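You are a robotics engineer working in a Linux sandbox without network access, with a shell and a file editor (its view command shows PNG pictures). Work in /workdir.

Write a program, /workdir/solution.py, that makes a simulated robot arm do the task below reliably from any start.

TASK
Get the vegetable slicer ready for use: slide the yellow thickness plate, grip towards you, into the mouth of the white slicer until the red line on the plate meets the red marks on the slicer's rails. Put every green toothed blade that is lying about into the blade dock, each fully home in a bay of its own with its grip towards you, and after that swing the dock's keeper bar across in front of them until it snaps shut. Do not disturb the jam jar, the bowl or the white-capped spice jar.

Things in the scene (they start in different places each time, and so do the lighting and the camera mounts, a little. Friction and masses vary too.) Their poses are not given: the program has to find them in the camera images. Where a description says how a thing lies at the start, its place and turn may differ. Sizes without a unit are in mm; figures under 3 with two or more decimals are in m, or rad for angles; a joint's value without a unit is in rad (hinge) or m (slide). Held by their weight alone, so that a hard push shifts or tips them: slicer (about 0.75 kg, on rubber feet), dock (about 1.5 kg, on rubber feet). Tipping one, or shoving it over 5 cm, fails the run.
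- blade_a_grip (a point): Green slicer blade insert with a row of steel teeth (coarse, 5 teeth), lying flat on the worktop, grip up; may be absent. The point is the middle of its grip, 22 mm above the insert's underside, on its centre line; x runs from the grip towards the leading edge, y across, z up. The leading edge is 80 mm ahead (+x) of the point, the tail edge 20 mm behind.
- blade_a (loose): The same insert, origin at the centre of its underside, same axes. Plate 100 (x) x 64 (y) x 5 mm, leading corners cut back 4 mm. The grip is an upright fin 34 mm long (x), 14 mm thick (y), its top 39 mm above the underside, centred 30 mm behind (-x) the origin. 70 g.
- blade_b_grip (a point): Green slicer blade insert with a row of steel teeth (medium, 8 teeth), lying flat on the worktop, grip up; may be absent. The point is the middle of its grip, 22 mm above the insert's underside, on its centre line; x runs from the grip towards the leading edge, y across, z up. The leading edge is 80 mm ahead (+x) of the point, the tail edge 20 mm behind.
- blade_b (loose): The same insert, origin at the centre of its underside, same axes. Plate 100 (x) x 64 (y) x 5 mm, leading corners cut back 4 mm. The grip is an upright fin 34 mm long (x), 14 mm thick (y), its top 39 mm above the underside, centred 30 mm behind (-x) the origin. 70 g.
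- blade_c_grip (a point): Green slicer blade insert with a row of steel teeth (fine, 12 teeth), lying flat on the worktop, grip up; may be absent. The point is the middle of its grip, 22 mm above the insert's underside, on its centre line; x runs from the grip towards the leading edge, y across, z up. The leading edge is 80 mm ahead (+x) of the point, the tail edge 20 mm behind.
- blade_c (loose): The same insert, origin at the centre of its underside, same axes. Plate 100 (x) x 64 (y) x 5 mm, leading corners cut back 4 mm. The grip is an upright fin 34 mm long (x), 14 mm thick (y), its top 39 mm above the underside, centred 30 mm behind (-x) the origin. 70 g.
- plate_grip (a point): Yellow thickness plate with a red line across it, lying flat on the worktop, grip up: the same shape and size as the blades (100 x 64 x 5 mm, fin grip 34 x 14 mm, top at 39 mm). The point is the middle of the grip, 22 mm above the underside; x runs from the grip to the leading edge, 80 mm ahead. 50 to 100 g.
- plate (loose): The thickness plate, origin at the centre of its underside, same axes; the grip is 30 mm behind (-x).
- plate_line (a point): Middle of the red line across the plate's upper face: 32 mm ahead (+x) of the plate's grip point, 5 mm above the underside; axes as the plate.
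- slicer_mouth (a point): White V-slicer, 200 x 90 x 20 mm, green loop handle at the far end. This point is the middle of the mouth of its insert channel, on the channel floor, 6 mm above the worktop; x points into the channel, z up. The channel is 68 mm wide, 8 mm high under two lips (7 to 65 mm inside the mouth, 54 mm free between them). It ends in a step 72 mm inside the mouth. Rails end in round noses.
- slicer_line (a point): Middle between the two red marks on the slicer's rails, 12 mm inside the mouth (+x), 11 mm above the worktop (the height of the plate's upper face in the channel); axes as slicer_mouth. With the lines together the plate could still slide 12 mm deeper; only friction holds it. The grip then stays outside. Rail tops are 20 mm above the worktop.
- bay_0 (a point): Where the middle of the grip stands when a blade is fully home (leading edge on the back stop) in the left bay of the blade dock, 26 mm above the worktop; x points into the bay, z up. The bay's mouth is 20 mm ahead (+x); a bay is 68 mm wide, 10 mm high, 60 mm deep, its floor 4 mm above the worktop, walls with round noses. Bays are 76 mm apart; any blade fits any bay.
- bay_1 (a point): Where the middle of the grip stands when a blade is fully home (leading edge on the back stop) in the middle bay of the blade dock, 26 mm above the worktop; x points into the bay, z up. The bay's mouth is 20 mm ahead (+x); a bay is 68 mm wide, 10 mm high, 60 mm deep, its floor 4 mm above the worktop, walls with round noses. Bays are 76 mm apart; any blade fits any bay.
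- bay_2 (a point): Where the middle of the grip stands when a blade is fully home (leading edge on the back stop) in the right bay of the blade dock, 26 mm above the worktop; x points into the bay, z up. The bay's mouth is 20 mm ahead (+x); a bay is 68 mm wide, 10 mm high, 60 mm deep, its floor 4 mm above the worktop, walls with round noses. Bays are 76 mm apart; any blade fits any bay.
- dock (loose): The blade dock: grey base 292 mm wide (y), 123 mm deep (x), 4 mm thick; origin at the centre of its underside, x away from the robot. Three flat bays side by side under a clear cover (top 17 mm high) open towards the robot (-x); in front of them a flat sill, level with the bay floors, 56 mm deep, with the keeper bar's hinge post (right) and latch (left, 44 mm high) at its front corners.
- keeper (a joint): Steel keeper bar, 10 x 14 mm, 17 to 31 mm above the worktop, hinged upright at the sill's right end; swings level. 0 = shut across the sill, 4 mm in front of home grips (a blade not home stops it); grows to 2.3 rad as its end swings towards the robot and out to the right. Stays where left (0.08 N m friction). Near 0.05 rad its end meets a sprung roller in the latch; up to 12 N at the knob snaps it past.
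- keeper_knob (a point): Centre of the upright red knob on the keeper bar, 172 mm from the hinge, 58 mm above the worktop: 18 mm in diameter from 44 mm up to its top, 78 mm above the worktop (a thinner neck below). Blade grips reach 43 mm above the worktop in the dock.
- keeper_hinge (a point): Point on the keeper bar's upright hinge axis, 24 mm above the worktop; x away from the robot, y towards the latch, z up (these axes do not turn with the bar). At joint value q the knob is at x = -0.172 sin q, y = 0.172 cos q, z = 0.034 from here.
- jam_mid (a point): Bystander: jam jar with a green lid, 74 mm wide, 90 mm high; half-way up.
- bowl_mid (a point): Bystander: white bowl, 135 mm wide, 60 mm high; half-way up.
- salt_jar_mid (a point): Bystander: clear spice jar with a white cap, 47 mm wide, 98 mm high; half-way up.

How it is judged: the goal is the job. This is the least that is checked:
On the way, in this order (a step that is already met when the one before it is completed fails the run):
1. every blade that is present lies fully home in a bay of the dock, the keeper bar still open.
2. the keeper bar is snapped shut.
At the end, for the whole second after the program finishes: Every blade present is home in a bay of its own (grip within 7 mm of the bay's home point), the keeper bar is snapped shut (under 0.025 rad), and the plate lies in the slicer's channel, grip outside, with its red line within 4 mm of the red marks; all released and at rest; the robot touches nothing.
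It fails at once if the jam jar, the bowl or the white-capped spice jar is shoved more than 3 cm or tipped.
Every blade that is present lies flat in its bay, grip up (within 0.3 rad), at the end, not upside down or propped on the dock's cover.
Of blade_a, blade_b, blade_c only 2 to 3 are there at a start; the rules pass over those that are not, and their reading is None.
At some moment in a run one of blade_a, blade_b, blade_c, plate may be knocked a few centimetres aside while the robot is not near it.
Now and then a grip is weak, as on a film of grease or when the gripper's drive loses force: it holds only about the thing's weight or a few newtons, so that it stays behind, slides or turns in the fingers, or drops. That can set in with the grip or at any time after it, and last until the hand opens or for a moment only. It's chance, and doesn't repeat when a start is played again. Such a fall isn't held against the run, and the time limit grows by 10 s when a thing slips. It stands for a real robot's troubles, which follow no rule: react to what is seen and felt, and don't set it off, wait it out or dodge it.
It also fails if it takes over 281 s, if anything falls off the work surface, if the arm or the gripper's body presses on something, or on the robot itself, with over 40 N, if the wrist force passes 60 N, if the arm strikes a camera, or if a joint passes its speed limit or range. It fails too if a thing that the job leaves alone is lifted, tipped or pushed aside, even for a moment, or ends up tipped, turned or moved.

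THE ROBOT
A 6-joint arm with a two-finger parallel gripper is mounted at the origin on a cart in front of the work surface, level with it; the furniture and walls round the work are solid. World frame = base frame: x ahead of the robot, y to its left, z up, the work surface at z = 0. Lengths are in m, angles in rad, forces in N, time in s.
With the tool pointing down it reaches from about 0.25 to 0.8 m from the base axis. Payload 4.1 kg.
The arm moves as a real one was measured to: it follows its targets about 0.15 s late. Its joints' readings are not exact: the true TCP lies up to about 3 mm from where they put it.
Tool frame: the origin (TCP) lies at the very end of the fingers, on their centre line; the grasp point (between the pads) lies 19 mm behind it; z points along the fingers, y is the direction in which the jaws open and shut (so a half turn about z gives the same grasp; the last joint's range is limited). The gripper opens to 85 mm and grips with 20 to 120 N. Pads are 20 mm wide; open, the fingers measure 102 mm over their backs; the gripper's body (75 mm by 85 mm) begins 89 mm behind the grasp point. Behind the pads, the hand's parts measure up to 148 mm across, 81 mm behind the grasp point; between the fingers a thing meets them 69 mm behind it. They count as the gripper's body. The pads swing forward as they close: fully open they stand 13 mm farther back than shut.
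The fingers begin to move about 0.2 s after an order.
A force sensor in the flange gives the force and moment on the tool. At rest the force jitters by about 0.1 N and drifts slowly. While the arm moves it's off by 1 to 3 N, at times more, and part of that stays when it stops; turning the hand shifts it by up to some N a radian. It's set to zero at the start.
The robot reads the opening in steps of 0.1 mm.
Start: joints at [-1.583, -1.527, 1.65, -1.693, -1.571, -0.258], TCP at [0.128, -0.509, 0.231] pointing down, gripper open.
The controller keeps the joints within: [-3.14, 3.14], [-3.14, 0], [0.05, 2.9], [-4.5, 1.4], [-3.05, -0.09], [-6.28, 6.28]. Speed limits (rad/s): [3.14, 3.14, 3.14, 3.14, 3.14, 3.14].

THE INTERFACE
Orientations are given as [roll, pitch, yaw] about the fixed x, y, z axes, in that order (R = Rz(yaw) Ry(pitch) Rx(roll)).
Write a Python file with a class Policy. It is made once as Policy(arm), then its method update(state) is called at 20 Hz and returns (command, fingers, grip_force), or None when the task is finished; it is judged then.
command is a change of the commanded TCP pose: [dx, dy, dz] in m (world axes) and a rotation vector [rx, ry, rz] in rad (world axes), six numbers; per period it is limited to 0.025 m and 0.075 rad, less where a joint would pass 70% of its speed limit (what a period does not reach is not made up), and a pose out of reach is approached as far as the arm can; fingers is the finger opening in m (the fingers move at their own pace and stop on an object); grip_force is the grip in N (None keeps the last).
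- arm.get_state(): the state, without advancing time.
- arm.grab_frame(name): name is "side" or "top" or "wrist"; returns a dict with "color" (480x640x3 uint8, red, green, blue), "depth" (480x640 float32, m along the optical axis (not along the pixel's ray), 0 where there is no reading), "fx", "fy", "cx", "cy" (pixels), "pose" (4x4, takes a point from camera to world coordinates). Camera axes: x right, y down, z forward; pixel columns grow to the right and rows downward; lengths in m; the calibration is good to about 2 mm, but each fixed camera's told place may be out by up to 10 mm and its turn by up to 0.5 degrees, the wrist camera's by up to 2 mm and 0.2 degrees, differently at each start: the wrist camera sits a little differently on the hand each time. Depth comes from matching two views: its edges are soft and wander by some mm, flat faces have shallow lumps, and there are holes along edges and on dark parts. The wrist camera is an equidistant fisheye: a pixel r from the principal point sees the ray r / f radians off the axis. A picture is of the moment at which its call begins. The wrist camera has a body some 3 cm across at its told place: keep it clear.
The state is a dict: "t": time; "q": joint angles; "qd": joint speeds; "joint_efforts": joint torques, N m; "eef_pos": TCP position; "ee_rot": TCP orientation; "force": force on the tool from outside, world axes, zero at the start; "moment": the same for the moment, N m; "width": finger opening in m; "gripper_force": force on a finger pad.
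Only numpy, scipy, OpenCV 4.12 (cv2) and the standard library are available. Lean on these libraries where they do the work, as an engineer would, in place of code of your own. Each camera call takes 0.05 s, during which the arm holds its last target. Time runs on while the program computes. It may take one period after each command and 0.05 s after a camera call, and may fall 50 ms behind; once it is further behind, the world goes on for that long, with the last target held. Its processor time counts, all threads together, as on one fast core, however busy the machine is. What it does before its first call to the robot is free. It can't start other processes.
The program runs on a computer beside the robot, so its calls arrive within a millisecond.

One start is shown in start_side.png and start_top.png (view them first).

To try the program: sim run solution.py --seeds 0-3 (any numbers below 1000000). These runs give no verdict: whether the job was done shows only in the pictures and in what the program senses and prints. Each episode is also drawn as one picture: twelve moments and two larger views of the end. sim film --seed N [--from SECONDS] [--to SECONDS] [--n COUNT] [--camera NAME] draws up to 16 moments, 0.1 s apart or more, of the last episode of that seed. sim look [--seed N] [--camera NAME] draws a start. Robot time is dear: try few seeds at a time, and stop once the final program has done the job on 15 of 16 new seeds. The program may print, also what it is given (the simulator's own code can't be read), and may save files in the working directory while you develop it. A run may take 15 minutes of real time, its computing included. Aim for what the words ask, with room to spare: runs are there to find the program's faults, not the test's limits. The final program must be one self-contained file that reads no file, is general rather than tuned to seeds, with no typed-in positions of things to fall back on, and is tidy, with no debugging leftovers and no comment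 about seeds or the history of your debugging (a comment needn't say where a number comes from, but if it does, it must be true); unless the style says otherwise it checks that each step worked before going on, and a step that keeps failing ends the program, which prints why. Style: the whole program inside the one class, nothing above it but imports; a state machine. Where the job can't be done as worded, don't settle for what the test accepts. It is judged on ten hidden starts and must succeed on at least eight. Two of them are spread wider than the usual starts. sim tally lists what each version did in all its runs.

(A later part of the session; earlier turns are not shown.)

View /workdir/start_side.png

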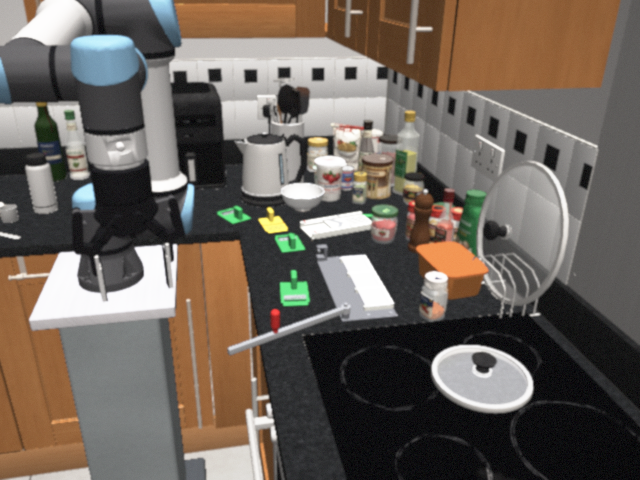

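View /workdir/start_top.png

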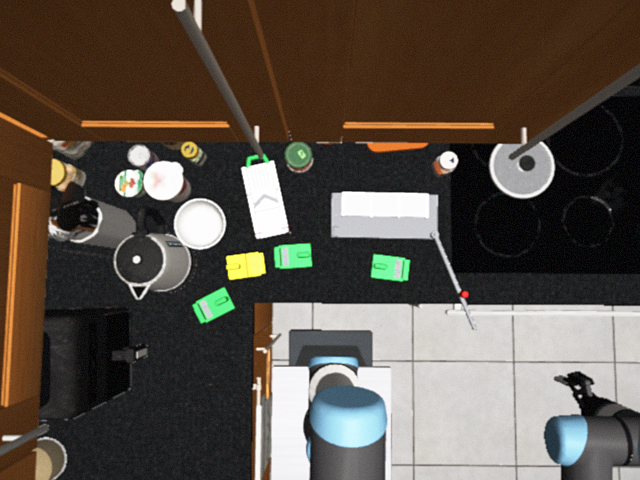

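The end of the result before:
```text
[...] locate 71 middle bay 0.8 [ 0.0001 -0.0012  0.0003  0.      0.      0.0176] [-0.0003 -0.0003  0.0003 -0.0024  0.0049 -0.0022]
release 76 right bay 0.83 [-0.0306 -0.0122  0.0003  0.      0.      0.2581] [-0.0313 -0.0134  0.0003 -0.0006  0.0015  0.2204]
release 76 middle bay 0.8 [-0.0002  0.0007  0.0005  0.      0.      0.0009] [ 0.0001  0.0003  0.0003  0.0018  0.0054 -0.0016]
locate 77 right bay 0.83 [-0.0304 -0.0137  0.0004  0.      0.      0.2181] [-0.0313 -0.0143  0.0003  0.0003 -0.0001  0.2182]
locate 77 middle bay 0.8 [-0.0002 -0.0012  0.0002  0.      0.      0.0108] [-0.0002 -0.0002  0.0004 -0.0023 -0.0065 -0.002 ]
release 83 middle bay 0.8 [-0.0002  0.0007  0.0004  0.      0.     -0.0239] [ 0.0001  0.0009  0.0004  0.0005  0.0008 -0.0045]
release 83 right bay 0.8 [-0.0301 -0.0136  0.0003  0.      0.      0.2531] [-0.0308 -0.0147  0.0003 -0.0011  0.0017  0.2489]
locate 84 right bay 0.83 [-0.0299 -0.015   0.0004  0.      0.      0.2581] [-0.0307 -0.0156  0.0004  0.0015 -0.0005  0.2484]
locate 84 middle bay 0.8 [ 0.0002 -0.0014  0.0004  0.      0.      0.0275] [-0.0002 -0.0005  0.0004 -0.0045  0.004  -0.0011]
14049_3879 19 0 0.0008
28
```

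```bash
cd /workdir; rm d/v_* d/run_*; cat solution.py devtail.py > dev.py; sim run dev.py --seeds 101-103
```

```text
seed 101: ran (105.43 s, 2.13 s of it while the program computed)
  peaks (forces smoothed over 0.04 s; joint_speed as a share of its limit): {'wrist_N': 13.24, 'joint_speed': 0.58}
  printed:
       5.3 s  survey: found blade 1, blade 2, plate 3
       5.4 s  choose: blade 1 -> right bay
      14.7 s  align: blade 1: slipped in the fingers
      16.9 s  choose: blade 1 -> right bay
      32.5 s  release: blade 1 is home in the right bay (+0.2 mm)
      32.6 s  choose: blade 2 -> middle bay
      51.8 s  release: blade 2 is home in the middle bay (+0.0 mm)
      64.7 s  release: blade 1 is home in the right bay (-0.1 mm)
      64.8 s  choose: plate 3 -> channel
      83.7 s  release: plate 3 is home in the channel (+1.2 mm)
      85.5 s  audit: blades home, keeper at 2.047 rad
     102.2 s  audit: blades home, keeper at -0.002 rad
     104.0 s  audit: plate on its marks, blades home, keeper shut
    saved 14049_3879
seed 102: ran (86.83 s, 1.58 s of it while the program computed)
  peaks (forces smoothed over 0.04 s; joint_speed as a share of its limit): {'wrist_N': 13.47, 'joint_speed': 0.55}
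  printed:
       5.6 s  survey: found blade 1, blade 2, plate 3
       5.7 s  choose: blade 1 -> right bay
      25.4 s  release: blade 1 is home in the right bay (-0.7 mm)
      25.5 s  choose: blade 2 -> middle bay
      45.3 s  release: blade 2 is home in the middle bay (-0.8 mm)
      45.4 s  choose: plate 3 -> channel
      65.0 s  release: plate 3 is home in the channel (+1.4 mm)
      67.1 s  audit: blades home, keeper at 2.051 rad
      83.3 s  audit: blades home, keeper at -0.001 rad
      85.4 s  audit: plate on its marks, blades home, keeper shut
    saved 13953_4178
seed 103: ran (87.26 s, 1.56 s of it while the program computed)
  peaks (forces smoothed over 0.04 s; joint_speed as a share of its limit): {'wrist_N': 13.47, 'joint_speed': 0.54}
  printed:
       5.3 s  survey: found blade 1, blade 2, plate 3
       5.4 s  choose: blade 2 -> right bay
      24.4 s  release: blade 2 is home in the right bay (-0.0 mm)
      24.5 s  choose: blade 1 -> middle bay
      45.4 s  release: blade 1 is home in the middle bay (-0.0 mm)
      45.5 s  choose: plate 3 -> channel
      65.6 s  release: plate 3 is home in the channel (+1.1 mm)
      67.6 s  audit: blades home, keeper at 1.960 rad
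      83.9 s  audit: blades home, keeper at -0.001 rad
      85.8 s  audit: plate on its marks, blades home, keeper shut
    saved 13941_3945
seed 101 drawn, picture: /workdir/pics/film_43_101.png
seed 102 drawn, picture: /workdir/pics/film_43_102.png
seed 103 drawn, picture: /workdir/pics/film_43_103.png
3 run
```

```bash
cd /workdir; sed -n 1,480p solution.py
```

```bash
cd /workdir; sed -n '481,$p' solution.py
```

```text
import cv2
import numpy as np
from scipy import ndimage
from scipy.interpolate import BPoly, make_interp_spline
from scipy.optimize import least_squares, linear_sum_assignment
from scipy.spatial.transform import Rotation


class Policy:
    """Puts the plate into the slicer and the blades into the dock, then shuts the keeper bar.

    A state machine: each state_* method is a generator that yields one arm command per period
    and returns the name of the next state.

        survey -> choose -> locate -> pick -> carry -> align -> slide -> release -> choose ...
        choose -> audit -> shut_keeper -> audit -> done

    A slip or a snag leads through set_down and release back to choose, a lost insert through
    search. A step that keeps failing ends the program.

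    The top camera gives the layout. All fine work is measured by the wrist camera, which sees the
    held insert and its slot in one picture, so that errors of camera mount and joints cancel.

    Poses are 4x4 matrices with x forward and z up. Their origins: insert (plate or blade), on its
    underside below the middle of the grip; slot (bay or channel), that of an insert at home in it;
    dock, middle of its underside; slicer, on the worktop below its mouth; hand, the TCP.
    """

    PERIOD = 0.05
    MAX_FAULTS = 6                # per insert, for the keeper and for the survey

    # Parts
    NOSE, TAIL, HALF_WIDTH, FACE, FIN_TOP = 0.080, -0.020, 0.032, 0.005, 0.039
    ENTRY = -0.060                # slot x of an insert whose leading edge is at the mouth
    STANDOFF = ENTRY - 0.014      # slot x at which an insert is lined up
    SLOTS = {"channel": ("plate", "slicer", (-0.020, 0.0, 0.006)),
             "right bay": ("blade", "dock", (-0.0255, -0.076, 0.004)),
             "middle bay": ("blade", "dock", (-0.0255, 0.0, 0.004)),
             "left bay": ("blade", "dock", (-0.0255, 0.076, 0.004))}
    HINGE = (-0.0515, -0.132)     # in the dock
    KNOB_ARM, KNOB_TOP = 0.172, 0.078
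    COLOUR = {"blade": 30, "plate": 55}    # least value of an insert's colour measure
    CLEAR_SCORE = 0.8             # of a sighting in which the whole insert shows

    # Handling
    OPEN, GRIP_FORCE = 0.026, 60.0
    GRASP_Z = 0.011               # TCP above the underside of a held insert
    FLOAT = 0.0013                # underside above the slot's floor while sliding
    TRAVEL_Z = 0.100              # TCP of the empty hand: above the knob, wrist below the cupboards
    CARRY_Z = 0.014               # least height of the underside of a carried insert
    PUSH_Z = 0.056                # TCP while pushing the knob
    PUSH_GAP = 0.017              # TCP to the knob's axis when the shut fingers touch it
    PLATE_DEPTH = 0.001           # past the marks: keeps the plate's weight on the channel's floor
    SKEW = ((-0.034, -0.028, -0.021, -0.010, 0.0),    # slot x, and the yaw of the plate there
            (0.200, 0.140, 0.095, 0.050, 0.0))        # that leaves it 0.9 mm to either rail
    SNAG_FORCE = 3.0              # less than it takes to shove the slicer
    HOME_TOLERANCE = 0.0025
    SHUT_ANGLE = 0.018

    # Plan-view map of the arm's reach
    MAP_CORNER, MAP_SHAPE, CELL = np.array([-0.1, -0.8]), (240, 400), 0.004

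    def __init__(self, arm):
        self.arm = arm
        self.state, self.routine = "survey", None
        self.sensed = arm.get_state()
        self.target = self.vector(self.hand_pose(self.sensed))
        self.start = self.target.copy()
        self.fingers = self.OPEN
        self.level = np.eye(4)    # takes the arm's own coordinates to those of the seen worktop
        self.top_shift = np.eye(4)    # takes the top camera's coordinates to the wrist camera's
        self.mean_force = np.zeros(3)
        self.rays = {}
        self.fixtures = {}        # "dock", "slicer" -> pose
        self.inserts = []
        self.heights = self.low_heights = self.room = self.worktop = self.knob = None
        self.skew = 0             # 1 or -1: the plate enters askew, its tail to the right or left
        self.job = self.slot = self.goal = self.in_hand = self.probe = None
        self.usual_grasp = np.linalg.inv(self.grasp(0.0))    # in_hand, as last measured at a slot
        self.keeper_pushed = False
        self.faults = {}
        self.outlines = self.make_outlines()

    def update(self, state):
        self.sensed = state
        self.mean_force = 0.7 * self.mean_force + 0.3 * state["force"]
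        while self.state not in ("done", "failed"):
            if self.routine is None:
                self.routine = getattr(self, "state_" + self.state)()
            try:
                return next(self.routine), self.fingers, self.GRIP_FORCE
            except StopIteration as end:
                self.state, self.routine = end.value, None
        return None

    def report(self, text):
        print(f"{self.sensed['t']:6.1f} s  {self.state}: {text}")

    def retry(self, subject, reason, next_state):
        """Counts a fault; gives the state that deals with it, or "failed" if it keeps coming."""
        self.faults[subject] = self.faults.get(subject, 0) + 1
        if self.faults[subject] > self.MAX_FAULTS:
            self.report(f"giving up, {subject}: {reason}")
            return "failed"
        self.report(f"{subject}: {reason}")
        return next_state

    # ---------------------------------------------------------------- states

    def state_survey(self):
        """Maps the worktop from the top camera, then looks at dock and slicer from close by."""
        yield from self.park()
        view = self.look("top")
        rough = {"dock": self.find_dock(view), "slicer": self.find_slicer(view)}
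        self.fixtures = dict(rough)
        found, knob = self.find_inserts(view), self.find_knob(view)
        kinds = [kind for kind, _, _ in found]
        if knob is None or kinds.count("plate") != 1 or not 2 <= kinds.count("blade") <= 3:
            yield from self.wait(0.5)
            return self.retry("scene", f"seen {kinds}, knob at {knob}", "survey")
        for name in rough:
            yield from self.travel(self.viewpoint(name))
            if not self.fit_fixture(self.look(), name, 0.030):
                return self.retry("scene", f"cannot make out the {name}", "survey")

        errors = [(self.fixtures[name] - pose)[:2, 3] for name, pose in rough.items()]
        self.top_shift = self.pose(*np.mean(errors, 0))
        self.knob = self.apply(self.top_shift, knob)
        self.inserts = [{"name": f"{kind} {i}", "kind": kind, "pose": self.top_shift @ pose, "home": None}
                        for i, (kind, pose, _) in enumerate(found, 1)]
        self.make_map(self.apply(self.top_shift, view["points"][view["valid"]]))
        self.choose_skew()
        self.report("found " + ", ".join(insert["name"] for insert in self.inserts))
        return "choose"

    def state_search(self):
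        """Looks for what was lost from the top camera, with the arm out of its way."""
        yield from self.park()
        view = self.look("top")
        self.track(view, reach=1.0)
        self.update_knob(view)
        return "choose"

    def state_choose(self):
        """Takes the easiest insert and slot whose run-in is free; clears a run-in if none is."""
        yield from self.wait(self.PERIOD)
        loose = [insert for insert in self.inserts if not insert["home"]]
        if not loose:
            return "audit"
        for insert in loose:
            slot = self.entered_slot(insert)
            if slot:
                self.job, self.slot = insert, slot
                return "locate"
        if self.keeper_pushed and any(insert["kind"] == "blade" for insert in loose):
            return self.retry("scene", "a blade is missing from behind the keeper", "search")
        self.job = None
        self.track(self.look("top"), reach=0.08)
        taken = [insert["home"] for insert in self.inserts]
        free = [slot for slot in self.SLOTS if slot not in taken]
        options = []
        for insert in loose:
            for rank, slot in enumerate(free):
                if self.SLOTS[slot][0] == insert["kind"]:
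                    blockers = [other for other in loose
                                if other is not insert and self.blocks(other["pose"], slot)]
                    cost = self.plan_carry(insert, insert["pose"], self.staging(slot))[0]
                    options.append((len(blockers), cost + 0.15 * rank, insert, slot, blockers))
        _, _, self.job, self.slot, blockers = min(options, key=lambda option: option[:2])
        if blockers:
            self.job, self.slot = blockers[0], None
            self.goal = self.find_parking(self.job, free)
            if self.goal is None:
                return self.retry("scene", "no room to clear a slot's run-in", "search")
        self.report(f"{self.job['name']} -> {self.slot or 'out of the way'}")
        return "locate"

    def state_locate(self):
        """Finds the chosen insert from above, wherever it lies by now."""
        job = self.job
        self.fingers = self.OPEN
        for _ in range(3):
            x, y, _, _, _, yaw = self.vector(job["pose"])
            back = 0.03 if self.entered_slot(job) else 0.0    # to see the tail if the nose is hidden
            yield from self.travel(self.pose(x, y, self.TRAVEL_Z, yaw) @ self.pose(x=-back))
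            view = self.look()
            self.track(view, reach=0.15)
            seen = self.fit_insert(view, job["kind"], job["pose"], 0.008)
            if seen is not None:
                job["pose"] = seen
                error = self.vector(np.linalg.inv(self.pose(x, y, yaw=yaw)) @ seen)
                if np.hypot(*error[:2]) < 0.02 and abs(error[5]) < 0.25:
                    break
        if seen is None:
            return self.retry(job["name"], "not found lying grip up", "search")
        if self.entered_slot(job):
            self.slot = self.entered_slot(job)
        elif self.slot and any(self.blocks(other["pose"], self.slot, 0.002)
                               for other in self.inserts if other is not job and not other["home"]):
            return self.retry(job["name"], "its run-in is no longer free", "choose")
        return "pick"

    def state_pick(self):
        """Takes the insert by its grip. Beside something tall the hand leans, to move it clear first."""
        job = self.job
        entered = self.entered_slot(job)
        lean = 0.0 if entered else self.choose_lean(job["pose"])
        if lean and self.slot:
            self.goal = self.find_parking(job, [])
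            if self.goal is None:
                lean = 0.0
            else:
                self.slot = None
                self.report(f"{job['name']} is cramped, moving it clear")
        grasp = self.grasp(lean)
        yield from self.glide(self.for_arm(job["pose"] @ self.pose(z=0.044) @ grasp), 0.10, 10.0)
        yield from self.settle()
        closer = self.fit_insert(self.look(), job["kind"], job["pose"], 0.005)
        if closer is not None:
            job["pose"] = closer
        if not (yield from self.glide(self.for_arm(job["pose"] @ grasp), 0.035, 6.0)):
            return self.retry(job["name"], "the hand met something", "release")
        yield from self.settle()
        yield from self.move_fingers(0.0)
        if entered and job["kind"] == "blade":    # the cover hides it too much to be measured
            self.in_hand = self.usual_grasp
            job["pose"], gripped = self.held_pose(), self.holding()
        else:
            self.in_hand = np.linalg.inv(grasp)
            gripped = self.measure_grasp(self.look(), tolerance=0.008)
        if not gripped:
            return self.retry(job["name"], "it sits badly in the fingers", "release")
        return "slide" if entered else "carry"

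    def state_carry(self):
        """Carries the insert low over the worktop, so that if it drops it lands flat."""
        job = self.job
        start = self.step_aside(job["pose"], self.obstacles(job))
        goal = self.staging(self.slot) if self.slot else self.goal.copy()
        _, vias, height = self.plan_carry(job, start, goal, self.target[5])
        waypoints = []
        if not np.allclose(start, job["pose"]):    # out from under an overhang before going up
            waypoints = [self.pose(z=0.004) @ job["pose"], self.pose(z=0.004) @ start]
        start[2, 3] = goal[2, 3] = height = max(height, start[2, 3] + 0.010)
        arrived = True
        for pose in waypoints + [start]:
            arrived = arrived and (yield from self.glide(self.for_insert(pose), 0.06, 8.0, watch=True))
        if arrived:
            yield from self.settle()
            arrived = self.measure_grasp(self.look())
        if arrived:
            vias = [self.for_insert(self.pose(x, y, height, yaw), yaw) for x, y, yaw in vias]
            arrived = yield from self.glide(self.for_insert(goal, 0.0), 0.14, 10.0, vias, watch=True)
        if not arrived:
            return self.retry(job["name"], "slipped or snagged on the way", "set_down")
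        return "align" if self.slot else "set_down"

    def state_align(self):
        """Brings the insert level and square in front of the slot, just above its floor."""
        job = self.job
        for _ in range(5):
            yield from self.settle()
            view = self.look()
            if not self.measure_grasp(view):
                return self.retry(job["name"], "slipped in the fingers", "set_down")
            if not self.fit_fixture(view, self.SLOTS[self.slot][1], 0.012):
                return self.retry(job["name"], f"cannot make out the {self.slot}", "set_down")
            goal = self.on_way_in(self.slot, self.STANDOFF)
            error = self.apply(np.linalg.inv(goal) @ job["pose"], [self.NOSE, 0, 0])
            if np.abs(error[1:]).max() < 0.0005 and abs(error[0] - self.NOSE) < 0.002:
                self.usual_grasp = self.in_hand
                return "slide"
            if error[2] > 0.006:
                above = self.pose(z=0.004) @ self.staging(self.slot)
                arrived = yield from self.glide(self.for_insert(above), 0.04, 6.0, watch=True)
            else:
                arrived = yield from self.creep(self.for_insert(goal), 0.010, 5.0)
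            if not arrived:
                return self.retry(job["name"], "slipped or snagged coming down", "set_down")
        return self.retry(job["name"], "does not line up", "set_down")

    def state_slide(self):
        """Slides a blade on to its back stop, or the plate until the red lines meet."""
        job, slot = self.job, self.slot
        is_plate = job["kind"] == "plate"

        def plate_near(x, tolerance):
            view = self.look()
            return (self.fit_fixture(view, "slicer", 0.012) and self.measure_grasp(view)
                    and abs(self.slot_offset(job, slot)[0] - x) < tolerance)

        x, inside = self.slot_offset(job, slot)[0], self.ENTRY + 0.016
        askew = self.vector(np.linalg.inv(self.on_way_in(slot, x)) @ job["pose"])[5]
        x -= 0.025 * abs(askew)    # one that was knocked askew is drawn back as it is straightened
        free = yield from self.creep(self.for_insert(self.on_way_in(slot, x)), 0.008, 8.0)
        if free and x < inside:
            free, x = (yield from self.slide_along(x, inside, 0.015, is_plate)), inside
            if free and is_plate:
                yield from self.settle()
                free = plate_near(inside, 0.003)
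        end = self.PLATE_DEPTH if is_plate else max(x, -0.003)
        if not (free and (yield from self.slide_along(x, end, 0.02, is_plate))):
            return "back_out"
        yield from self.settle()
        if not is_plate:
            yield from self.slide_along(end, 0.003, 0.003)
        elif not plate_near(end, 0.0004):
            yield from self.creep(self.for_insert(self.on_way_in(slot, end)), 0.006, self.SNAG_FORCE)
            yield from self.settle()
        yield from self.creep(self.target - [0, 0, self.FLOAT, 0, 0, 0], 0.004, 2.5)
        job["pose"] = self.held_pose()
        return "release"

    def state_back_out(self):
        """After a snag in the slot: draws the insert out again if it is still firmly held."""
        job = self.job
        yield from self.settle()
        job["pose"] = self.held_pose()
        if job["kind"] == "plate":
            movable = self.measure_grasp(self.look())
        else:
            movable = not self.keeper_pushed
        if movable and self.holding() and not self.weak_grip():
            x = self.slot_offset(job, self.slot)[0]
            yield from self.creep(self.for_insert(self.on_way_in(self.slot, x - 0.003)), 0.01, 10.0)
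            yield from self.settle()
            if (yield from self.slide_along(x - 0.003, self.STANDOFF, 0.02)):
                return self.retry(job["name"], f"snagged at the {self.slot}", "align")
            job["pose"] = self.held_pose()
        return self.retry(job["name"], f"slipped or stuck at the {self.slot}", "release")

    def state_set_down(self):
        """Lowers the insert, if it is still in the fingers, on to the nearest free place."""
        job = self.job
        yield from self.settle()
        if self.holding():
            job["pose"] = self.held_pose()
            height = job["pose"][2, 3]
            below = self.obstacles(job)[self.under(job["pose"], -0.004)]
            place = self.find_parking(job, []) if below.any() else None
            if place is not None:
                yield from self.glide(self.for_insert(place @ self.pose(z=height)), 0.06, 6.0)
                yield from self.settle()
            if self.holding():
                yield from self.creep(self.target - [0, 0, height, 0, 0, 0], 0.012, 4.0)
                job["pose"] = self.held_pose()
        return "release"

    def state_release(self):
        """Lets go and, if the insert was slid in, looks whether it is home."""
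        job = self.job
        yield from self.move_fingers(self.OPEN)
        yield from self.rise()
        if not self.entered_slot(job):
            yield from self.settle()
            self.track(self.look(), reach=0.15)
            return "choose"
        if not (yield from self.inspect(self.SLOTS[self.entered_slot(job)][1])):
            return self.retry(job["name"], "cannot make out its slot", "choose")
        if not job["home"]:
            return self.retry(job["name"], "not home", "choose")
        offset = self.slot_offset(job, job["home"])[0]
        self.report(f"{job['name']} is home in the {job['home']} ({1000 * offset:+.1f} mm)")
        return "choose"

    def state_audit(self):
        """Checks the blades, then the keeper, and last the plate, which nothing holds in place."""
        for fixture in ("dock", "slicer"):
            view = yield from self.inspect(fixture)
            if not view:
                return self.retry("scene", f"cannot make out the {fixture}", "audit")
            for insert in self.inserts:
                if not insert["home"]:
                    return self.retry(insert["name"], "no longer home", "choose")
            if fixture == "dock":
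                knob_seen = self.update_knob(view)
                self.report(f"blades home, keeper at {self.keeper_angle():.3f} rad")
                if not self.keeper_pushed:
                    return "shut_keeper"
                if not knob_seen or self.keeper_angle() > self.SHUT_ANGLE:
                    return self.retry("keeper", "not shut", "shut_keeper")
        self.report("plate on its marks, blades home, keeper shut")
        return "done"

    def state_shut_keeper(self):
        """Pushes the knob round its arc with the back of the shut fingers."""
        self.fingers = 0.0
        over = self.beside_knob(self.keeper_angle(), 0.0, self.TRAVEL_Z + 0.015)
        yield from self.travel(over @ self.pose(x=-0.06))
        if not self.update_knob(self.look()):
            return self.retry("keeper", "knob not found", "search")
        angle = self.keeper_angle() + 0.08
        yield from self.travel(self.beside_knob(angle, self.PUSH_GAP, self.TRAVEL_Z))
        height = self.PUSH_Z
        goal = self.for_arm(self.beside_knob(angle, self.PUSH_GAP, height))
        free = yield from self.glide(goal, 0.05, 8.0)
        yield from self.settle()
        self.keeper_pushed = True
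        unloaded, peak, snapped = self.mean_force, 0.0, False
        while free and angle > -0.04:
            push = np.linalg.norm((self.sensed["force"] - unloaded)[:2])
            if angle > 0.11:
                angle -= np.clip(1.5 * (angle - 0.08), 0.05, 0.45) * self.PERIOD
                unloaded = 0.95 * unloaded + 0.05 * self.sensed["force"]
                free = push < 8.0
            else:    # at the latch: slowly, and bearing down a little to keep the dock in place
                angle -= 0.03 * self.PERIOD
                height -= 0.002 * self.PERIOD
                peak = max(peak, push)
                snapped = snapped or (peak > 4.0 and push < 0.4 * peak)
                free = push < (max(3.0, 0.45 * peak) if snapped else 16.0)
            yield self.step(self.for_arm(self.beside_knob(angle, self.PUSH_GAP, height)))
        yield from self.glide(self.for_arm(self.beside_knob(angle + 0.08, self.PUSH_GAP, height)), 0.06)
        self.knob = self.beside_knob(max(angle, 0.0), 0.0, self.KNOB_TOP)[:3, 3]
        return "audit"

    def inspect(self, fixture):
        """Looks at a fixture and marks which inserts are home in it; gives the view, or None."""
        yield from self.travel(self.viewpoint(fixture))
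        view = self.look()
        if not self.fit_fixture(view, fixture, 0.012):
            return None
        ours = [insert for insert in self.inserts if (insert["kind"] == "plate") == (fixture == "slicer")]
        for insert in ours:
            insert["home"] = None
        self.track(view, reach=0.15)
        for insert in filter(self.entered_slot, ours):
            seen = self.fit_insert(view, insert["kind"], insert["pose"], 0.005)
            if seen is not None:
                insert["pose"] = seen
                slot = self.entered_slot(insert)
                if slot and abs(self.slot_offset(insert, slot)[0]) < self.HOME_TOLERANCE:
                    insert["home"] = slot
        return view

    # ---------------------------------------------------------------- motion

    def step(self, target):
        """The command that takes the arm's target to a new pose vector."""
        turn = Rotation.from_euler("xyz", target[3:]) * Rotation.from_euler("xyz", self.target[3:]).inv()
        command = np.r_[target[:3] - self.target[:3], turn.as_rotvec()]
        self.target = np.array(target)
        return command

    def wait(self, seconds):
        for _ in range(round(seconds / self.PERIOD)):
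            yield np.zeros(6)

    def settle(self):
        yield from self.wait(0.2)
        for _ in range(12):
            if np.abs(self.sensed["qd"]).max() < 0.006:
                break
            yield np.zeros(6)

    def move_fingers(self, opening):
        self.fingers = opening
        yield from self.wait(0.5)
        for _ in range(20):
            before = self.sensed["width"]
            yield from self.wait(0.1)
            if abs(self.sensed["width"] - before) < 0.0002:
                break

    def follow(self, path, force_limit, watch=False):
        """Runs through pose vectors, one a period; False if a force or a slip cut it short."""
        unloaded, held = self.mean_force, self.holding()
        for i, target in enumerate(path):
            if np.linalg.norm(self.sensed["force"] - unloaded) > force_limit:
                yield self.step(self.vector(self.hand_pose(self.sensed), self.target[5]))
                return False
            if (held and not self.holding()) or (watch and self.weak_grip()):
                return False
            if watch and i % 5 == 4:
                if self.has_slipped():
                    return False
                self.job["pose"] = self.held_pose()
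            yield self.step(target)
        return True
```

```text
    def glide(self, goal, speed, force_limit=np.inf, vias=(), watch=False):
        """A smooth move at this mean speed, straight or bent by the control points of a curve."""
        curve = self.bezier(np.array([self.target, *vias, goal]), 100)
        change = np.abs(np.diff(curve, axis=0))
        pace = np.maximum(np.linalg.norm(change[:, :3], axis=1) / speed, change[:, 3:].max(1) / 0.75)
        clock = np.r_[0, np.cumsum(pace + 1e-9)]
        u = np.linspace(0, 1, int(max(clock[-1], 0.4) / self.PERIOD) + 2)[1:]
        path = make_interp_spline(clock / clock[-1], curve, k=1)(u * u * (3 - 2 * u))
        return (yield from self.follow(path, force_limit, watch))

    def creep(self, goal, speed, force_limit):
        """A slow, straight move at steady speed, for where contact may come."""
        change = np.abs(goal - self.target)
        distance = max(np.linalg.norm(change[:3]), self.NOSE * change[3:].max())
        path = np.linspace(self.target, goal, int(distance / speed / self.PERIOD) + 2)[1:]
        return (yield from self.follow(path, force_limit))

    def slide_along(self, start, end, speed, watch=False):
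        """Moves the held insert along its way into the slot, from one slot x to another."""
        if self.slot == "channel" and self.skew:
            speed /= 2
        xs = np.linspace(start, end, int(abs(end - start) / speed / self.PERIOD) + 2)[1:]
        path = [self.for_insert(self.on_way_in(self.slot, x)) for x in xs]
        return (yield from self.follow(path, self.SNAG_FORCE, watch))

    def rise(self):
        if self.target[2] < self.TRAVEL_Z - 0.01:
            yield from self.glide(np.r_[self.target[:2], self.TRAVEL_Z, 0, 0, self.target[5]], 0.15)

    def travel(self, hand):
        """Takes the empty hand to a pose at travelling height, round anything tall."""
        yield from self.rise()
        goal = self.for_arm(hand, 0.0)
        vias = []
        if self.heights is not None:
            height = (self.target[2] + goal[2]) / 2
            _, bends, _ = self.plan(self.target, goal, lambda paths: self.hand_cost(paths, self.TRAVEL_Z))
            vias = [(x, y, height, 0, 0, yaw) for x, y, yaw in bends]
        yield from self.glide(goal, 0.22, vias=vias)
        yield from self.settle()
        reached = self.vector(self.hand_pose(self.sensed), goal[5])
        if np.abs(reached - goal).max() > 0.005:    # the controller has dropped part of a command
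            self.target = reached
            yield from self.glide(goal, 0.1)
            yield from self.settle()

    def park(self):
        if np.linalg.norm(self.target[:2] - self.start[:2]) > 0.05:
            yield from self.travel(self.matrix(self.start))

    def holding(self):
        return self.fingers == 0 and 0.007 < self.sensed["width"] < 0.018

    def weak_grip(self):
        return self.sensed["gripper_force"] < self.GRIP_FORCE / 3

    # ---------------------------------------------------------------- geometry

    @staticmethod
    def matrix(vector):
        pose = np.eye(4)
        pose[:3, 3] = vector[:3]
        pose[:3, :3] = Rotation.from_euler("xyz", vector[3:]).as_matrix()
        return pose

    @staticmethod
    def vector(pose, yaw_near=0.0):
        """x, y, z, roll, pitch, yaw, with the yaw within half a turn of yaw_near."""
        vector = np.r_[pose[:3, 3], Rotation.from_matrix(pose[:3, :3]).as_euler("xyz")]
        vector[5] = (vector[5] - yaw_near + np.pi) % (2 * np.pi) - np.pi + yaw_near
        return vector

    @staticmethod
    def apply(pose, points):
        return np.asarray(points) @ pose[:3, :3].T + pose[:3, 3]

    @staticmethod
    def bezier(controls, count):
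        """Points along the curve (or curves) with these control points, along the first axis."""
        return BPoly(controls[:, None], [0, 1])(np.linspace(0, 1, count))

    @staticmethod
    def grid(xs, ys, z=0.0):
        return np.array([(x, y, z) for x in xs for y in ys])

    @staticmethod
    def place(places, points):
        """Plan positions of a body's points for an array of x, y, yaw."""
        cos, sin = np.cos(places[..., 2:]), np.sin(places[..., 2:])
        return np.stack([places[..., :1] + cos * points[:, 0] - sin * points[:, 1],
                         places[..., 1:2] + sin * points[:, 0] + cos * points[:, 1]], -1)

    def pose(self, x=0.0, y=0.0, z=0.0, yaw=0.0):
        return self.matrix([x, y, z, 0, 0, yaw])

    def hand_pose(self, state):
        return self.matrix(np.r_[state["eef_pos"], state["ee_rot"]]) @ np.diag([1.0, -1, -1, 1])

    def held_pose(self):
        return self.level @ self.hand_pose(self.sensed) @ self.in_hand

    def for_arm(self, hand, yaw_near=None):
        """The arm's pose vector for a hand pose; by default with the least turn of the hand."""
        yaw_near = self.target[5] if yaw_near is None else yaw_near
        return self.vector(np.linalg.inv(self.level) @ hand, yaw_near)

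    def for_insert(self, insert, yaw_near=None):
        return self.for_arm(insert @ np.linalg.inv(self.in_hand), yaw_near)

    def in_slot(self, slot):
        _, fixture, home = self.SLOTS[slot]
        return self.fixtures[fixture] @ self.pose(*home)

    def on_way_in(self, slot, x):
        """An insert's pose at a slot x. Askew, it pivots in the middle of its length between the rails."""
        yaw = self.skew * np.interp(x, *self.SKEW) if slot == "channel" else 0.0
        pivot = 0.025 + max(x + 0.043 - self.HALF_WIDTH * abs(yaw), 0) / 2
        return self.in_slot(slot) @ self.pose(x, (x - pivot) * np.tan(yaw), self.FLOAT, yaw)

    def staging(self, slot):
        """Where an insert comes down in front of a slot."""
        pose = self.on_way_in(slot, self.STANDOFF)
        return self.step_aside(pose, self.low_heights) if slot == "channel" else pose

    def slot_offset(self, insert, slot):
        return self.vector(np.linalg.inv(self.in_slot(slot)) @ insert["pose"])

    def entered_slot(self, insert):
        """The slot that a corner of an insert's leading edge is in, if any."""
        for slot, (kind, _, _) in self.SLOTS.items():
            offset = np.linalg.inv(self.in_slot(slot)) @ insert["pose"]
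            corners = self.apply(offset, self.grid((self.NOSE,), (-0.028, 0.028)))
            _, y, z = corners.mean(0)
            if (kind == insert["kind"] and 0.001 < corners[:, 0].max() - self.NOSE - self.ENTRY < 0.085
                    and abs(y) < 0.025 and abs(z) < 0.007 and offset[0, 0] > 0.75):
                return slot
        return None

    def viewpoint(self, fixture):
        """The hand pose from which a fixture and the inserts in it are seen best."""
        back = 0.095 if fixture == "dock" else 0.060
        return self.fixtures[fixture] @ self.pose(x=-back, z=self.TRAVEL_Z)

    def keeper_angle(self):
        x, y = self.apply(np.linalg.inv(self.fixtures["dock"]), self.knob)[:2] - self.HINGE
        return np.arctan2(-x, y)

    def beside_knob(self, angle, gap, z):
        """The hand facing the hinge, at a gap from the knob on the side to push from."""
        bar = self.fixtures["dock"] @ self.pose(*self.HINGE, yaw=angle)
        return bar @ self.pose(-gap, self.KNOB_ARM, z, -np.pi / 2)

    # ---------------------------------------------------------------- planning

    def cells(self, points):
        index = np.clip(((points[..., :2] - self.MAP_CORNER) / self.CELL).astype(int),
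                        0, np.array(self.MAP_SHAPE) - 1)
        return index[..., 0], index[..., 1]

    def paint(self, heights, pose, x_range, half_width, value):
        corners = self.apply(pose, self.grid(x_range, (-half_width, half_width)))[[0, 1, 3, 2]]
        cv2.fillConvexPoly(heights, np.column_stack(self.cells(corners)[::-1]).astype(np.int32), value)

    def make_map(self, points):
        """Maps the things that stay put, and where there is worktop.

        Inserts are carried over low things only. Tall ones, which may overhang, are given room.
        """
        points = points[(points[:, 2] > -0.02) & (points[:, 2] < 0.40)
                        & (np.hypot(*(points[:, :2] - self.start[:2]).T) > 0.15)]
        heights = np.full(self.MAP_SHAPE, -1.0, np.float32)
        np.maximum.at(heights, self.cells(points), points[:, 2])
        seen = ndimage.binary_closing(heights > -1, np.ones((7, 7)))
        self.worktop = ndimage.distance_transform_edt(seen) * self.CELL    # distance from its edge
        heights = cv2.medianBlur(np.maximum(heights, 0), 3)
        heights[heights < 0.015] = 0

        dock, slicer = self.fixtures["dock"], self.fixtures["slicer"]
        bar = dock @ self.pose(*self.HINGE, yaw=self.keeper_angle() + np.pi / 2)
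        for insert in self.inserts:
            self.paint(heights, insert["pose"], (-0.03, 0.03), 0.02, 0.0)
        self.paint(heights, dock, (-0.075, 0.07), 0.16, 0.0)
        self.paint(heights, bar, (-0.015, 0.29), 0.022, 0.0)
        self.paint(heights, slicer, (-0.01, 0.2), 0.05, 0.0)
        self.paint(heights, bar, (self.KNOB_ARM - 0.009, self.KNOB_ARM + 0.009), 0.009, self.KNOB_TOP)
        self.room = ndimage.distance_transform_edt(~ndimage.binary_fill_holes(heights > 0.03)) * self.CELL
        low = heights * (self.room > 0.012)
        self.paint(low, slicer, (0.0, 0.2), 0.045, 0.020)
        self.paint(low, dock, (-0.003, 0.062), 0.118, 0.017)
        self.paint(low, dock @ self.pose(y=0.137), (-0.062, -0.036), 0.009, 0.044)    # the latch
        self.paint(low, bar, (-0.009, 0.275), 0.007, 0.036)
        self.low_heights = ndimage.grey_dilation(low, 3)
        self.heights = ndimage.grey_dilation(np.maximum(heights, low), 3)

    def obstacles(self, moved):
        """Heights of the low things, with all inserts but one."""
        heights = self.low_heights.copy()
        for insert in self.inserts:
            if insert is not moved:
                layer = np.zeros_like(heights)
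                self.paint(layer, insert["pose"], (self.TAIL, self.NOSE), self.HALF_WIDTH, 0.008)
                self.paint(layer, insert["pose"], (-0.023, 0.023), 0.013, self.FIN_TOP + 0.004)
                heights = np.maximum(heights, layer)
        return heights

    def footprint(self, margin=0.0):
        return self.grid(np.linspace(self.TAIL - margin, self.NOSE + margin, 10),
                         np.linspace(-1, 1, 7) * (self.HALF_WIDTH + margin))

    def under(self, pose, margin=0.0):
        return self.cells(self.apply(pose, self.footprint(margin)))

    def choose_skew(self):
        """Lets the plate enter askew if something tall, such as the bowl, crowds the straight way."""
        room = {}
        for self.skew in (0, 1, -1):
            way = [self.on_way_in("channel", x) for x in np.linspace(self.STANDOFF, 0, 9)]
            room[self.skew] = np.array([self.room[self.under(pose)] for pose in way])
        crowding = {skew: np.maximum(0.008 - cells, 0).sum() for skew, cells in room.items()}
        self.skew = min(crowding, key=crowding.get)

    def step_aside(self, pose, obstacles):
        """The nearest pose, shifted on the level, at which an insert can go straight up or down."""
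        steps = np.linspace(-0.06, 0.06, 31)
        shifts = self.grid(steps, steps)
        cells = self.cells(self.apply(pose, self.footprint()) + shifts[:, None])
        covered = (obstacles[cells] > 0).sum(1)
        distance = np.linalg.norm(shifts, axis=1)
        cost = (distance + 20 * np.maximum(0.011 - self.room[cells].min(1), 0)
                + 0.01 * np.maximum(covered - covered[distance.argmin()], 0))
        return self.pose(*shifts[cost.argmin()]) @ pose

    def plan(self, start, goal, penalty):
        """The cheapest cubic curve in x, y, yaw, by cross-entropy search: cost, vias and points.

        The penalty, given for each point of a curve, counts by its peak and by the way it lasts.
        """
        ends = np.array([start, goal])[:, [0, 1, 5]]
        straight = np.linspace(*ends, 4)[1:3]
        random = np.random.default_rng(0)
        best, spread = straight, np.array([0.09, 0.09, 0.1 + 0.4 * abs(goal[5] - start[5])])
        for _ in range(5):
            vias = best + spread * random.standard_normal((120, 2, 3))
            vias[0] = best
            controls = np.stack(np.broadcast_arrays(ends[0], vias[:, 0], vias[:, 1], ends[1]))
            paths = self.bezier(controls, 32).swapaxes(0, 1)
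            steps = np.linalg.norm(np.gradient(paths, axis=1) * [1, 1, 0.1], axis=2)
            costs = penalty(paths) + 20 * np.maximum(0.30 - np.hypot(paths[..., 0], paths[..., 1]), 0)
            cost = costs.max(1) + (steps * (1 + 12 * costs)).sum(1)
            order = np.argsort(cost)
            best, spread = vias[order[0]], vias[order[:20]].std(0)
        return cost[order[0]], best, paths[order[0]]

    def hand_outline(self, margin=0.0):
        """Low, outer points of knuckles, body and camera in the hand's frame, with some room."""
        around = np.arange(12) * np.pi / 6
        radius = 0.048 + margin
        return np.vstack([self.grid((-0.022 - margin, 0, 0.022 + margin), (-0.070 - margin, 0.070 + margin), 0.105),
                          self.grid((-0.018, 0.018), (-0.052 - margin, 0.052 + margin), 0.075),
                          np.c_[radius * np.cos(around), radius * np.sin(around), np.full(12, 0.10)],
                          self.grid((0.06, 0.088 + margin), (-0.027, 0, 0.027), 0.165)])

    def hand_cost(self, places, z):
        """A penalty for how far the hand cuts into things, at places x, y, yaw and a TCP height."""
        hand = np.vstack([self.hand_outline(0.008), self.grid((-0.011, 0.011), (-0.02, 0.02))])
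        heights = self.heights[self.cells(self.place(places, hand))]
        return 20 * np.maximum(heights - hand[:, 2] - z, 0).max(-1)

    def grasp(self, lean):
        """The hand's pose on an insert, leaning along the grip."""
        return self.matrix([-0.012 * lean, 0, self.GRASP_Z + 0.015 * abs(lean), 0, lean, 0])

    def choose_lean(self, pose):
        def overlap(lean):
            points = self.apply(pose @ self.grasp(lean), self.hand_outline())
            return np.maximum(self.heights[self.cells(points)] - points[:, 2], 0).sum()
        return min((0.0, 0.35, -0.35), key=overlap)

    def plan_carry(self, insert, start, goal, yaw_near=0.0):
        """Cost, vias and height for a carry that stays over bare worktop as far as it can."""
        obstacles = self.obstacles(insert)
        near = ndimage.gaussian_filter(obstacles, 3)
        footprint, middle = self.footprint(), np.array([[0.02, 0.0]])

        def penalty(paths):
            swept = self.cells(self.place(paths, footprint))
            cramped = np.maximum(0.025 - self.room[swept].min(2), 0)
            brink = np.maximum(0.05 - self.worktop[self.cells(self.place(paths, middle))][..., 0], 0)
            return (10 * obstacles[swept].max(2) + 5 * near[swept].max(2)
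                    + 5 * cramped + 150 * np.maximum(cramped - 0.014, 0) + 15 * brink
                    + self.hand_cost(paths, self.CARRY_Z + self.GRASP_Z))
< truncated lines 292-331 >
...tan(radius) / radius if view["fisheye"] else 1.0
            self.rays[camera] = np.dstack([x * scale, y * scale, np.ones_like(x)]).astype(np.float32)
        local = self.rays[camera] * view["depth"][..., None]
        red, green, blue = cv2.split(view["color"].astype(np.float32))
        view["valid"] = view["depth"] > 0
        view["white"] = np.minimum(np.minimum(red, green), blue)
        view["blade"] = green - np.maximum(red, blue)
        view["plate"] = np.minimum(red, green) - blue
        view["red"] = red - np.maximum(green, blue)
        coloured = np.any([view[kind] > least for kind, least in self.COLOUR.items()], 0)
        view["insert"] = cv2.dilate(np.float32(coloured), np.ones((9, 9), np.uint8))

        dark = (view["valid"] & (green < 110))[::4, ::4]
        level = self.fit_worktop(self.apply(view["pose"], local[::4, ::4][dark]), view["pose"][:3, 3])
        if camera == "wrist":
            self.level, view["hand"] = level, level @ hand
        else:
            level = self.top_shift @ level
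        view["pose"] = level @ view["pose"]
        view["points"] = cv2.transform(local, view["pose"][:3])
        return view

    def fit_worktop(self, points, eye):
        """The small correction that puts the worktop's points at z = 0."""
        points = points[np.abs(points[:, 2]) < 0.025]
        if len(points) < 200:
            return np.eye(4)
        terms = np.c_[points[:, :2] - eye[:2], np.ones(len(points))]
        plane = np.array([0, 0, np.percentile(points[:, 2], 30)])
        for band in eye[2] * np.array([0.012, 0.010, 0.008, 0.008]):
            near = np.abs(terms @ plane - points[:, 2]) < band
            plane = np.linalg.lstsq(terms[near], points[near, 2], rcond=None)[0]
        return self.pose(*eye[:2]) @ np.linalg.inv(self.pose(*eye[:2]) @ self.plane_pose(plane))

    def plane_pose(self, plane):
        """The frame that lies in the plane z = a x + b y + c above the origin."""
        return self.matrix([0, 0, plane[2], np.arctan(plane[1]), -np.arctan(plane[0]), 0])

    def project(self, view, points):
        x, y, z = np.moveaxis(self.apply(np.linalg.inv(view["pose"]), points), -1, 0)
        radius = np.hypot(x, y) + 1e-9
        scale = np.arctan2(radius, z) / radius if view["fisheye"] else 1 / z
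        return (np.float32(view["cx"] + view["fx"] * scale * x),
                np.float32(view["cy"] + view["fy"] * scale * y))

    def sample(self, view, layer, points, mode=cv2.INTER_LINEAR):
        """A layer's values where a 2D array of points appears; NaN outside the picture."""
        return cv2.remap(view[layer], *self.project(view, points), mode, borderValue=(np.nan,) * 4)

    def find_shape(self, view, box, sides, max_yaw):
        """Where a low, pale rectangle lies with dark worktop along the given sides of it."""
        rows, columns = np.indices(self.MAP_SHAPE) + 0.5
        plan = np.dstack([self.MAP_CORNER + self.CELL * np.dstack([rows, columns]),
                          np.full(self.MAP_SHAPE, 0.01)])
        pale = np.float32(self.sample(view, "white", plan) > 105)
        low = np.abs(self.sample(view, "points", plan, cv2.INTER_NEAREST)[..., 2] - 0.01) < 0.025
        body = cv2.medianBlur(pale * low, 3)
        offsets = self.CELL * np.arange(-45, 46)
        stencil = self.grid(offsets, offsets)
        best = (-np.inf, None)

        def share(x, y, back, front, half_width):    # of each cell within a rectangle
            depth = np.minimum(np.minimum(x - back, front - x), half_width - np.abs(y))
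            return np.clip(0.5 + depth / self.CELL, 0, 1)

        for yaw in np.arange(-max_yaw, max_yaw, 0.035):
            x, y, _ = self.apply(self.pose(yaw=-yaw), stencil).T.reshape(3, len(offsets), -1)
            inside = share(x, y, *box)
            rim = share(x, y, box[0] - sides[0], box[1] + sides[1], box[2] + sides[2]) - inside
            score = (cv2.filter2D(body, -1, inside / inside.sum())
                     - cv2.filter2D(pale, -1, rim / rim.sum()))
            cell = np.unravel_index(score.argmax(), score.shape)
            if score[cell] > best[0]:
                best = (score[cell], self.pose(*plan[cell][:2], yaw=yaw))
        return best[1]

    def find_dock(self, view):
        return self.find_shape(view, (-0.0615, 0.0615, 0.146), (0.016, 0.016, 0.016), 0.8)

    def find_slicer(self, view):
        """Goes by the mouth end only, as the cupboards may hide the rest."""
        return self.find_shape(view, (0.0, 0.09, 0.045), (0.016, 0.0, 0.016), 0.8)

    def find_knob(self, view):
        """The middle of the top of the keeper's knob, or None."""
        points = view["points"][view["valid"] & (view["red"] > 60)]
        x, y = (self.apply(np.linalg.inv(self.fixtures["dock"]), points)[:, :2] - self.HINGE).T
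        points = points[(np.abs(np.hypot(x, y) - self.KNOB_ARM) < 0.025) & (x < 0.02)
                        & (np.abs(points[:, 2] - self.KNOB_TOP + 0.02) < 0.035)]
        if len(points) < 5:
            return None
        return points[points[:, 2] > np.percentile(points[:, 2], 90) - 0.004].mean(0)

    def update_knob(self, view):
        knob = self.find_knob(view)
        if knob is not None:
            self.knob = knob
        return knob is not None

    def find_inserts(self, view):
        """Kind, rough pose and score of each coloured fin that stands on a plate of its colour."""
        height = view["points"][..., 2]
        found = []
        for kind, threshold in self.COLOUR.items():
            raised = view["valid"] & (view[kind] > threshold) & (height > 0.024) & (height < 0.09)
            labels, _ = ndimage.label(cv2.dilate(np.uint8(raised), np.ones((3, 3), np.uint8)))
            candidates = []
            for label, window in enumerate(ndimage.find_objects(labels), 1):
                fin = view["points"][window][(labels[window] == label) & raised[window]]
                if len(fin) >= 8:
                    candidates.append(self.find_heading(view, kind, fin))
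            for score, pose in sorted(candidates, key=lambda candidate: -candidate[0]):
                if score > 0.5 and all(np.linalg.norm((pose - other)[:2, 3]) > 0.03 for _, other, _ in found):
                    found.append((kind, pose, score))
        return found

    def find_heading(self, view, kind, fin):
        """Score and pose of the insert that best explains the colour round a fin's points."""
        top = np.percentile(fin[:, 2], 80)
        middle, axes = cv2.PCACompute(np.float64(fin[fin[:, 2] > top - 0.006, :2]), None)
        middle = middle[0]
        z = max(top - self.FIN_TOP, 0.0) if view["fisheye"] else 0.0

        def coloured(points, yaws):
            plan = self.place(np.c_[np.tile(middle, (len(yaws), 1)), yaws], points)
            spots = np.dstack([plan, np.full(plan.shape[:2], z + self.FACE)])
            low = self.sample(view, "points", spots, cv2.INTER_NEAREST)[..., 2] < top - 0.008
            return (low & (self.sample(view, kind, spots) > self.COLOUR[kind])).mean(1)

        rear = self.grid((-0.012, 0.0, 0.012), (-0.025, -0.018, 0.018, 0.025))
        front = self.grid((0.026, 0.037, 0.073), (-0.023, -0.015, 0.015, 0.023))
        behind = self.grid((-0.036,), np.linspace(-0.028, 0.028, 4))
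        ahead = self.grid((0.087,), np.linspace(-0.028, 0.028, 4))
        flanks = self.grid(np.linspace(self.TAIL, self.NOSE, 6), (-0.039, 0.039))
        yaws = np.arange(-np.pi, np.pi, 0.04)
        score = (coloured(np.vstack([rear, front]), yaws)
                 - 0.5 * coloured(np.vstack([behind, ahead, flanks]), yaws))
        score = ndimage.gaussian_filter1d(score, 1.5, mode="wrap")
        if kind == "blade" and score.max() < self.CLEAR_SCORE:    # the dock's cover hides the colour
            along = axes[0] * np.sign(axes[0] @ self.fixtures["dock"][:2, 0])
            yaw = np.arctan2(along[1], along[0])
            docked = self.pose(*middle, z, yaw)
            if (self.entered_slot({"kind": kind, "pose": docked})
                    and coloured(rear, [yaw])[0] > 0.4 and coloured(behind, [yaw])[0] < 0.3):
                return self.CLEAR_SCORE, docked
        return score.max(), self.pose(*middle, z, yaws[score.argmax()])

    def track(self, view, reach):
        """Updates the inserts that are not home; a poor sighting counts only for the one sought."""
        found = self.find_inserts(view)
        if not found:
            return
        distance = np.array([[np.linalg.norm((pose - insert["pose"])[:2, 3])
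                              if kind == insert["kind"] else reach
                              for kind, pose, _ in found] for insert in self.inserts])
        for i, j in zip(*linear_sum_assignment(np.minimum(distance, reach))):
            insert, (_, pose, score) = self.inserts[i], found[j]
            if distance[i, j] < reach and not insert["home"]:
                if score >= self.CLEAR_SCORE or insert is self.job:
                    insert["pose"] = pose

    def make_outlines(self):
        """For each part: layer -> rows of x, y, z and the direction in which that layer falls off."""
        def across(x, ys, z, facing, step=0.002):
            return [(x, side * y, z, facing, 0, 0) for y in np.arange(*ys, step) for side in (-1, 1)]

        def along(xs, y, z):
            return [(x, side * y, z, 0, side, 0) for x in np.arange(*xs, 0.002) for side in (-1, 1)]

        def stripe(x, ys, z, step):
            return across(x - 0.0012, ys, z, -1, step) + across(x + 0.0012, ys, z, 1, step)

        insert = (along((-0.017, 0.065), self.HALF_WIDTH, self.FACE)
                  + across(self.NOSE, (0.001, 0.025), self.FACE, 1)
                  + across(self.TAIL, (0.012, 0.030), self.FACE, -1))
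        outlines = {"blade": {"blade": insert},
                    "plate": {"plate": insert, "red": stripe(0.032, (0.001, 0.024), self.FACE, 0.002)},
                    "dock": {"white": along((-0.034, 0.058), 0.146, 0.004)
                             + across(-0.0615, (0.001, 0.115), 0.004, -1)},
                    "slicer": {"white": along((0.018, 0.095), 0.045, 0.020)
                               + across(0.0, (0.001, 0.028), 0.006, -1),
                               "red": stripe(0.012, (0.036, 0.044), 0.020, 0.0008)}}
        return {part: {layer: np.array(rows) for layer, rows in layers.items()}
                for part, layers in outlines.items()}

    def fit_outline(self, view, part, pose, reach):
        """Shifts and turns a pose in its own plane on to the part's edges; None if too few fit."""
        for span in (reach, reach / 2, 0.003, 0.003):
            offsets = np.arange(-span, span, 0.0002)
            edges, shifts = [], []
            for layer, rows in self.outlines[part].items():
                spots = self.apply(pose, rows[:, None, :3] + offsets[:, None] * rows[:, None, 3:])
                fall = -ndimage.gaussian_filter1d(self.sample(view, layer, spots), 3, order=1, mode="nearest")
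                fall = np.nan_to_num(fall)
                clear = fall.max(1) > 1.5
                if part in self.fixtures:    # an insert lying over an edge shows its own edges there
                    steepest = spots[np.arange(len(rows)), fall.argmax(1)]
                    clear &= self.sample(view, "insert", steepest[None])[0] == 0
                edges.append(rows[clear])
                shifts.append(offsets[fall.argmax(1)][clear])
            edges, shifts = np.vstack(edges), np.concatenate(shifts)
            if len(edges) < 20:
                return None
            terms = np.c_[edges[:, 3:5], edges[:, 0] * edges[:, 4] - edges[:, 1] * edges[:, 3]]
            fit = least_squares(lambda p: terms @ p - shifts, np.zeros(3), lambda p: terms.copy(),
                                loss="cauchy", f_scale=span / 6, x_scale="jac")
            pose = pose @ self.pose(*fit.x[:2], yaw=fit.x[2])
        close = np.abs(fit.fun) < 0.0012
        lengthwise, sideways = np.abs(terms[close, :2]).sum(0)
        return pose if lengthwise >= 10 and sideways >= 24 else None

    def fit_fixture(self, view, name, reach):
        pose = self.fit_outline(view, name, self.fixtures[name], reach)
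        if pose is not None:
            self.fixtures[name] = pose
        return pose is not None

    def fit_face(self, view, kind, pose):
        """Lifts and tilts an insert's pose on to the depth readings of its upper face."""
        spots = self.grid(np.r_[-0.016:0.039:0.0015, 0.068:0.077:0.0015], np.r_[-0.027:0.028:0.0015])
        spots = spots[(spots[:, 0] > 0.022) | (np.abs(spots[:, 1]) > 0.016)] + [0, 0, self.FACE]
        spots = self.apply(pose, spots)[None]
        points = self.sample(view, "points", spots, cv2.INTER_NEAREST)[0]
        points = points[self.sample(view, kind, spots)[0] > self.COLOUR[kind]]
        x, y, z = self.apply(np.linalg.inv(self.fixtures["dock"]), points).T
        on_cover = (np.abs(x - 0.026) < 0.036) & (np.abs(y) < 0.12) & (z < 0.021)
        points = self.apply(np.linalg.inv(pose), points[~on_cover]) - [0, 0, self.FACE]
        points = points[np.abs(points[:, 2]) < 0.03]
        if len(points) < 100:
            return None
        terms = np.c_[points[:, :2], np.ones(len(points))]
        fit = least_squares(lambda p: terms @ p - points[:, 2], [0, 0, np.median(points[:, 2])],
                            lambda p: terms.copy(), loss="cauchy", f_scale=0.001, x_scale="jac")
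        return pose @ self.plane_pose(fit.x)

    def fit_insert(self, view, kind, pose, reach):
        """The full pose of an insert that lies near a guess, or None."""
        for span in (reach, 0.003):
            if pose is not None:
                pose = self.fit_face(view, kind, pose)
            if pose is not None:
                pose = self.fit_outline(view, kind, pose, span)
        return pose

    def measure_grasp(self, view, tolerance=0.003):
        """Measures how the insert sits in the hand; False if it has left its last known place."""
        seen = self.fit_insert(view, self.job["kind"], view["hand"] @ self.in_hand, 0.006)
        if seen is None or not self.holding():
            return False
        self.job["pose"] = seen
        in_hand = np.linalg.inv(view["hand"]) @ seen
        ends = self.grid((self.TAIL, self.NOSE), (0.0,))
        if np.abs(self.apply(in_hand, ends) - self.apply(self.in_hand, ends)).max() > tolerance:
            return False
        self.in_hand = in_hand
        spots = self.grid(np.r_[0.069:0.077:0.001], np.r_[-0.02:0.02:0.002], self.FACE)
        columns, rows = np.round(self.project(view, self.apply(seen, spots))).astype(int)
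        self.probe = rows, columns, view["depth"][rows, columns]
        return True

    def has_slipped(self):
        """A quick check on the move: the held insert's nose keeps its distance from the camera."""
        rows, columns, depth = self.probe
        return abs(np.median(self.arm.grab_frame("wrist")["depth"][rows, columns] - depth)) > 0.003
```

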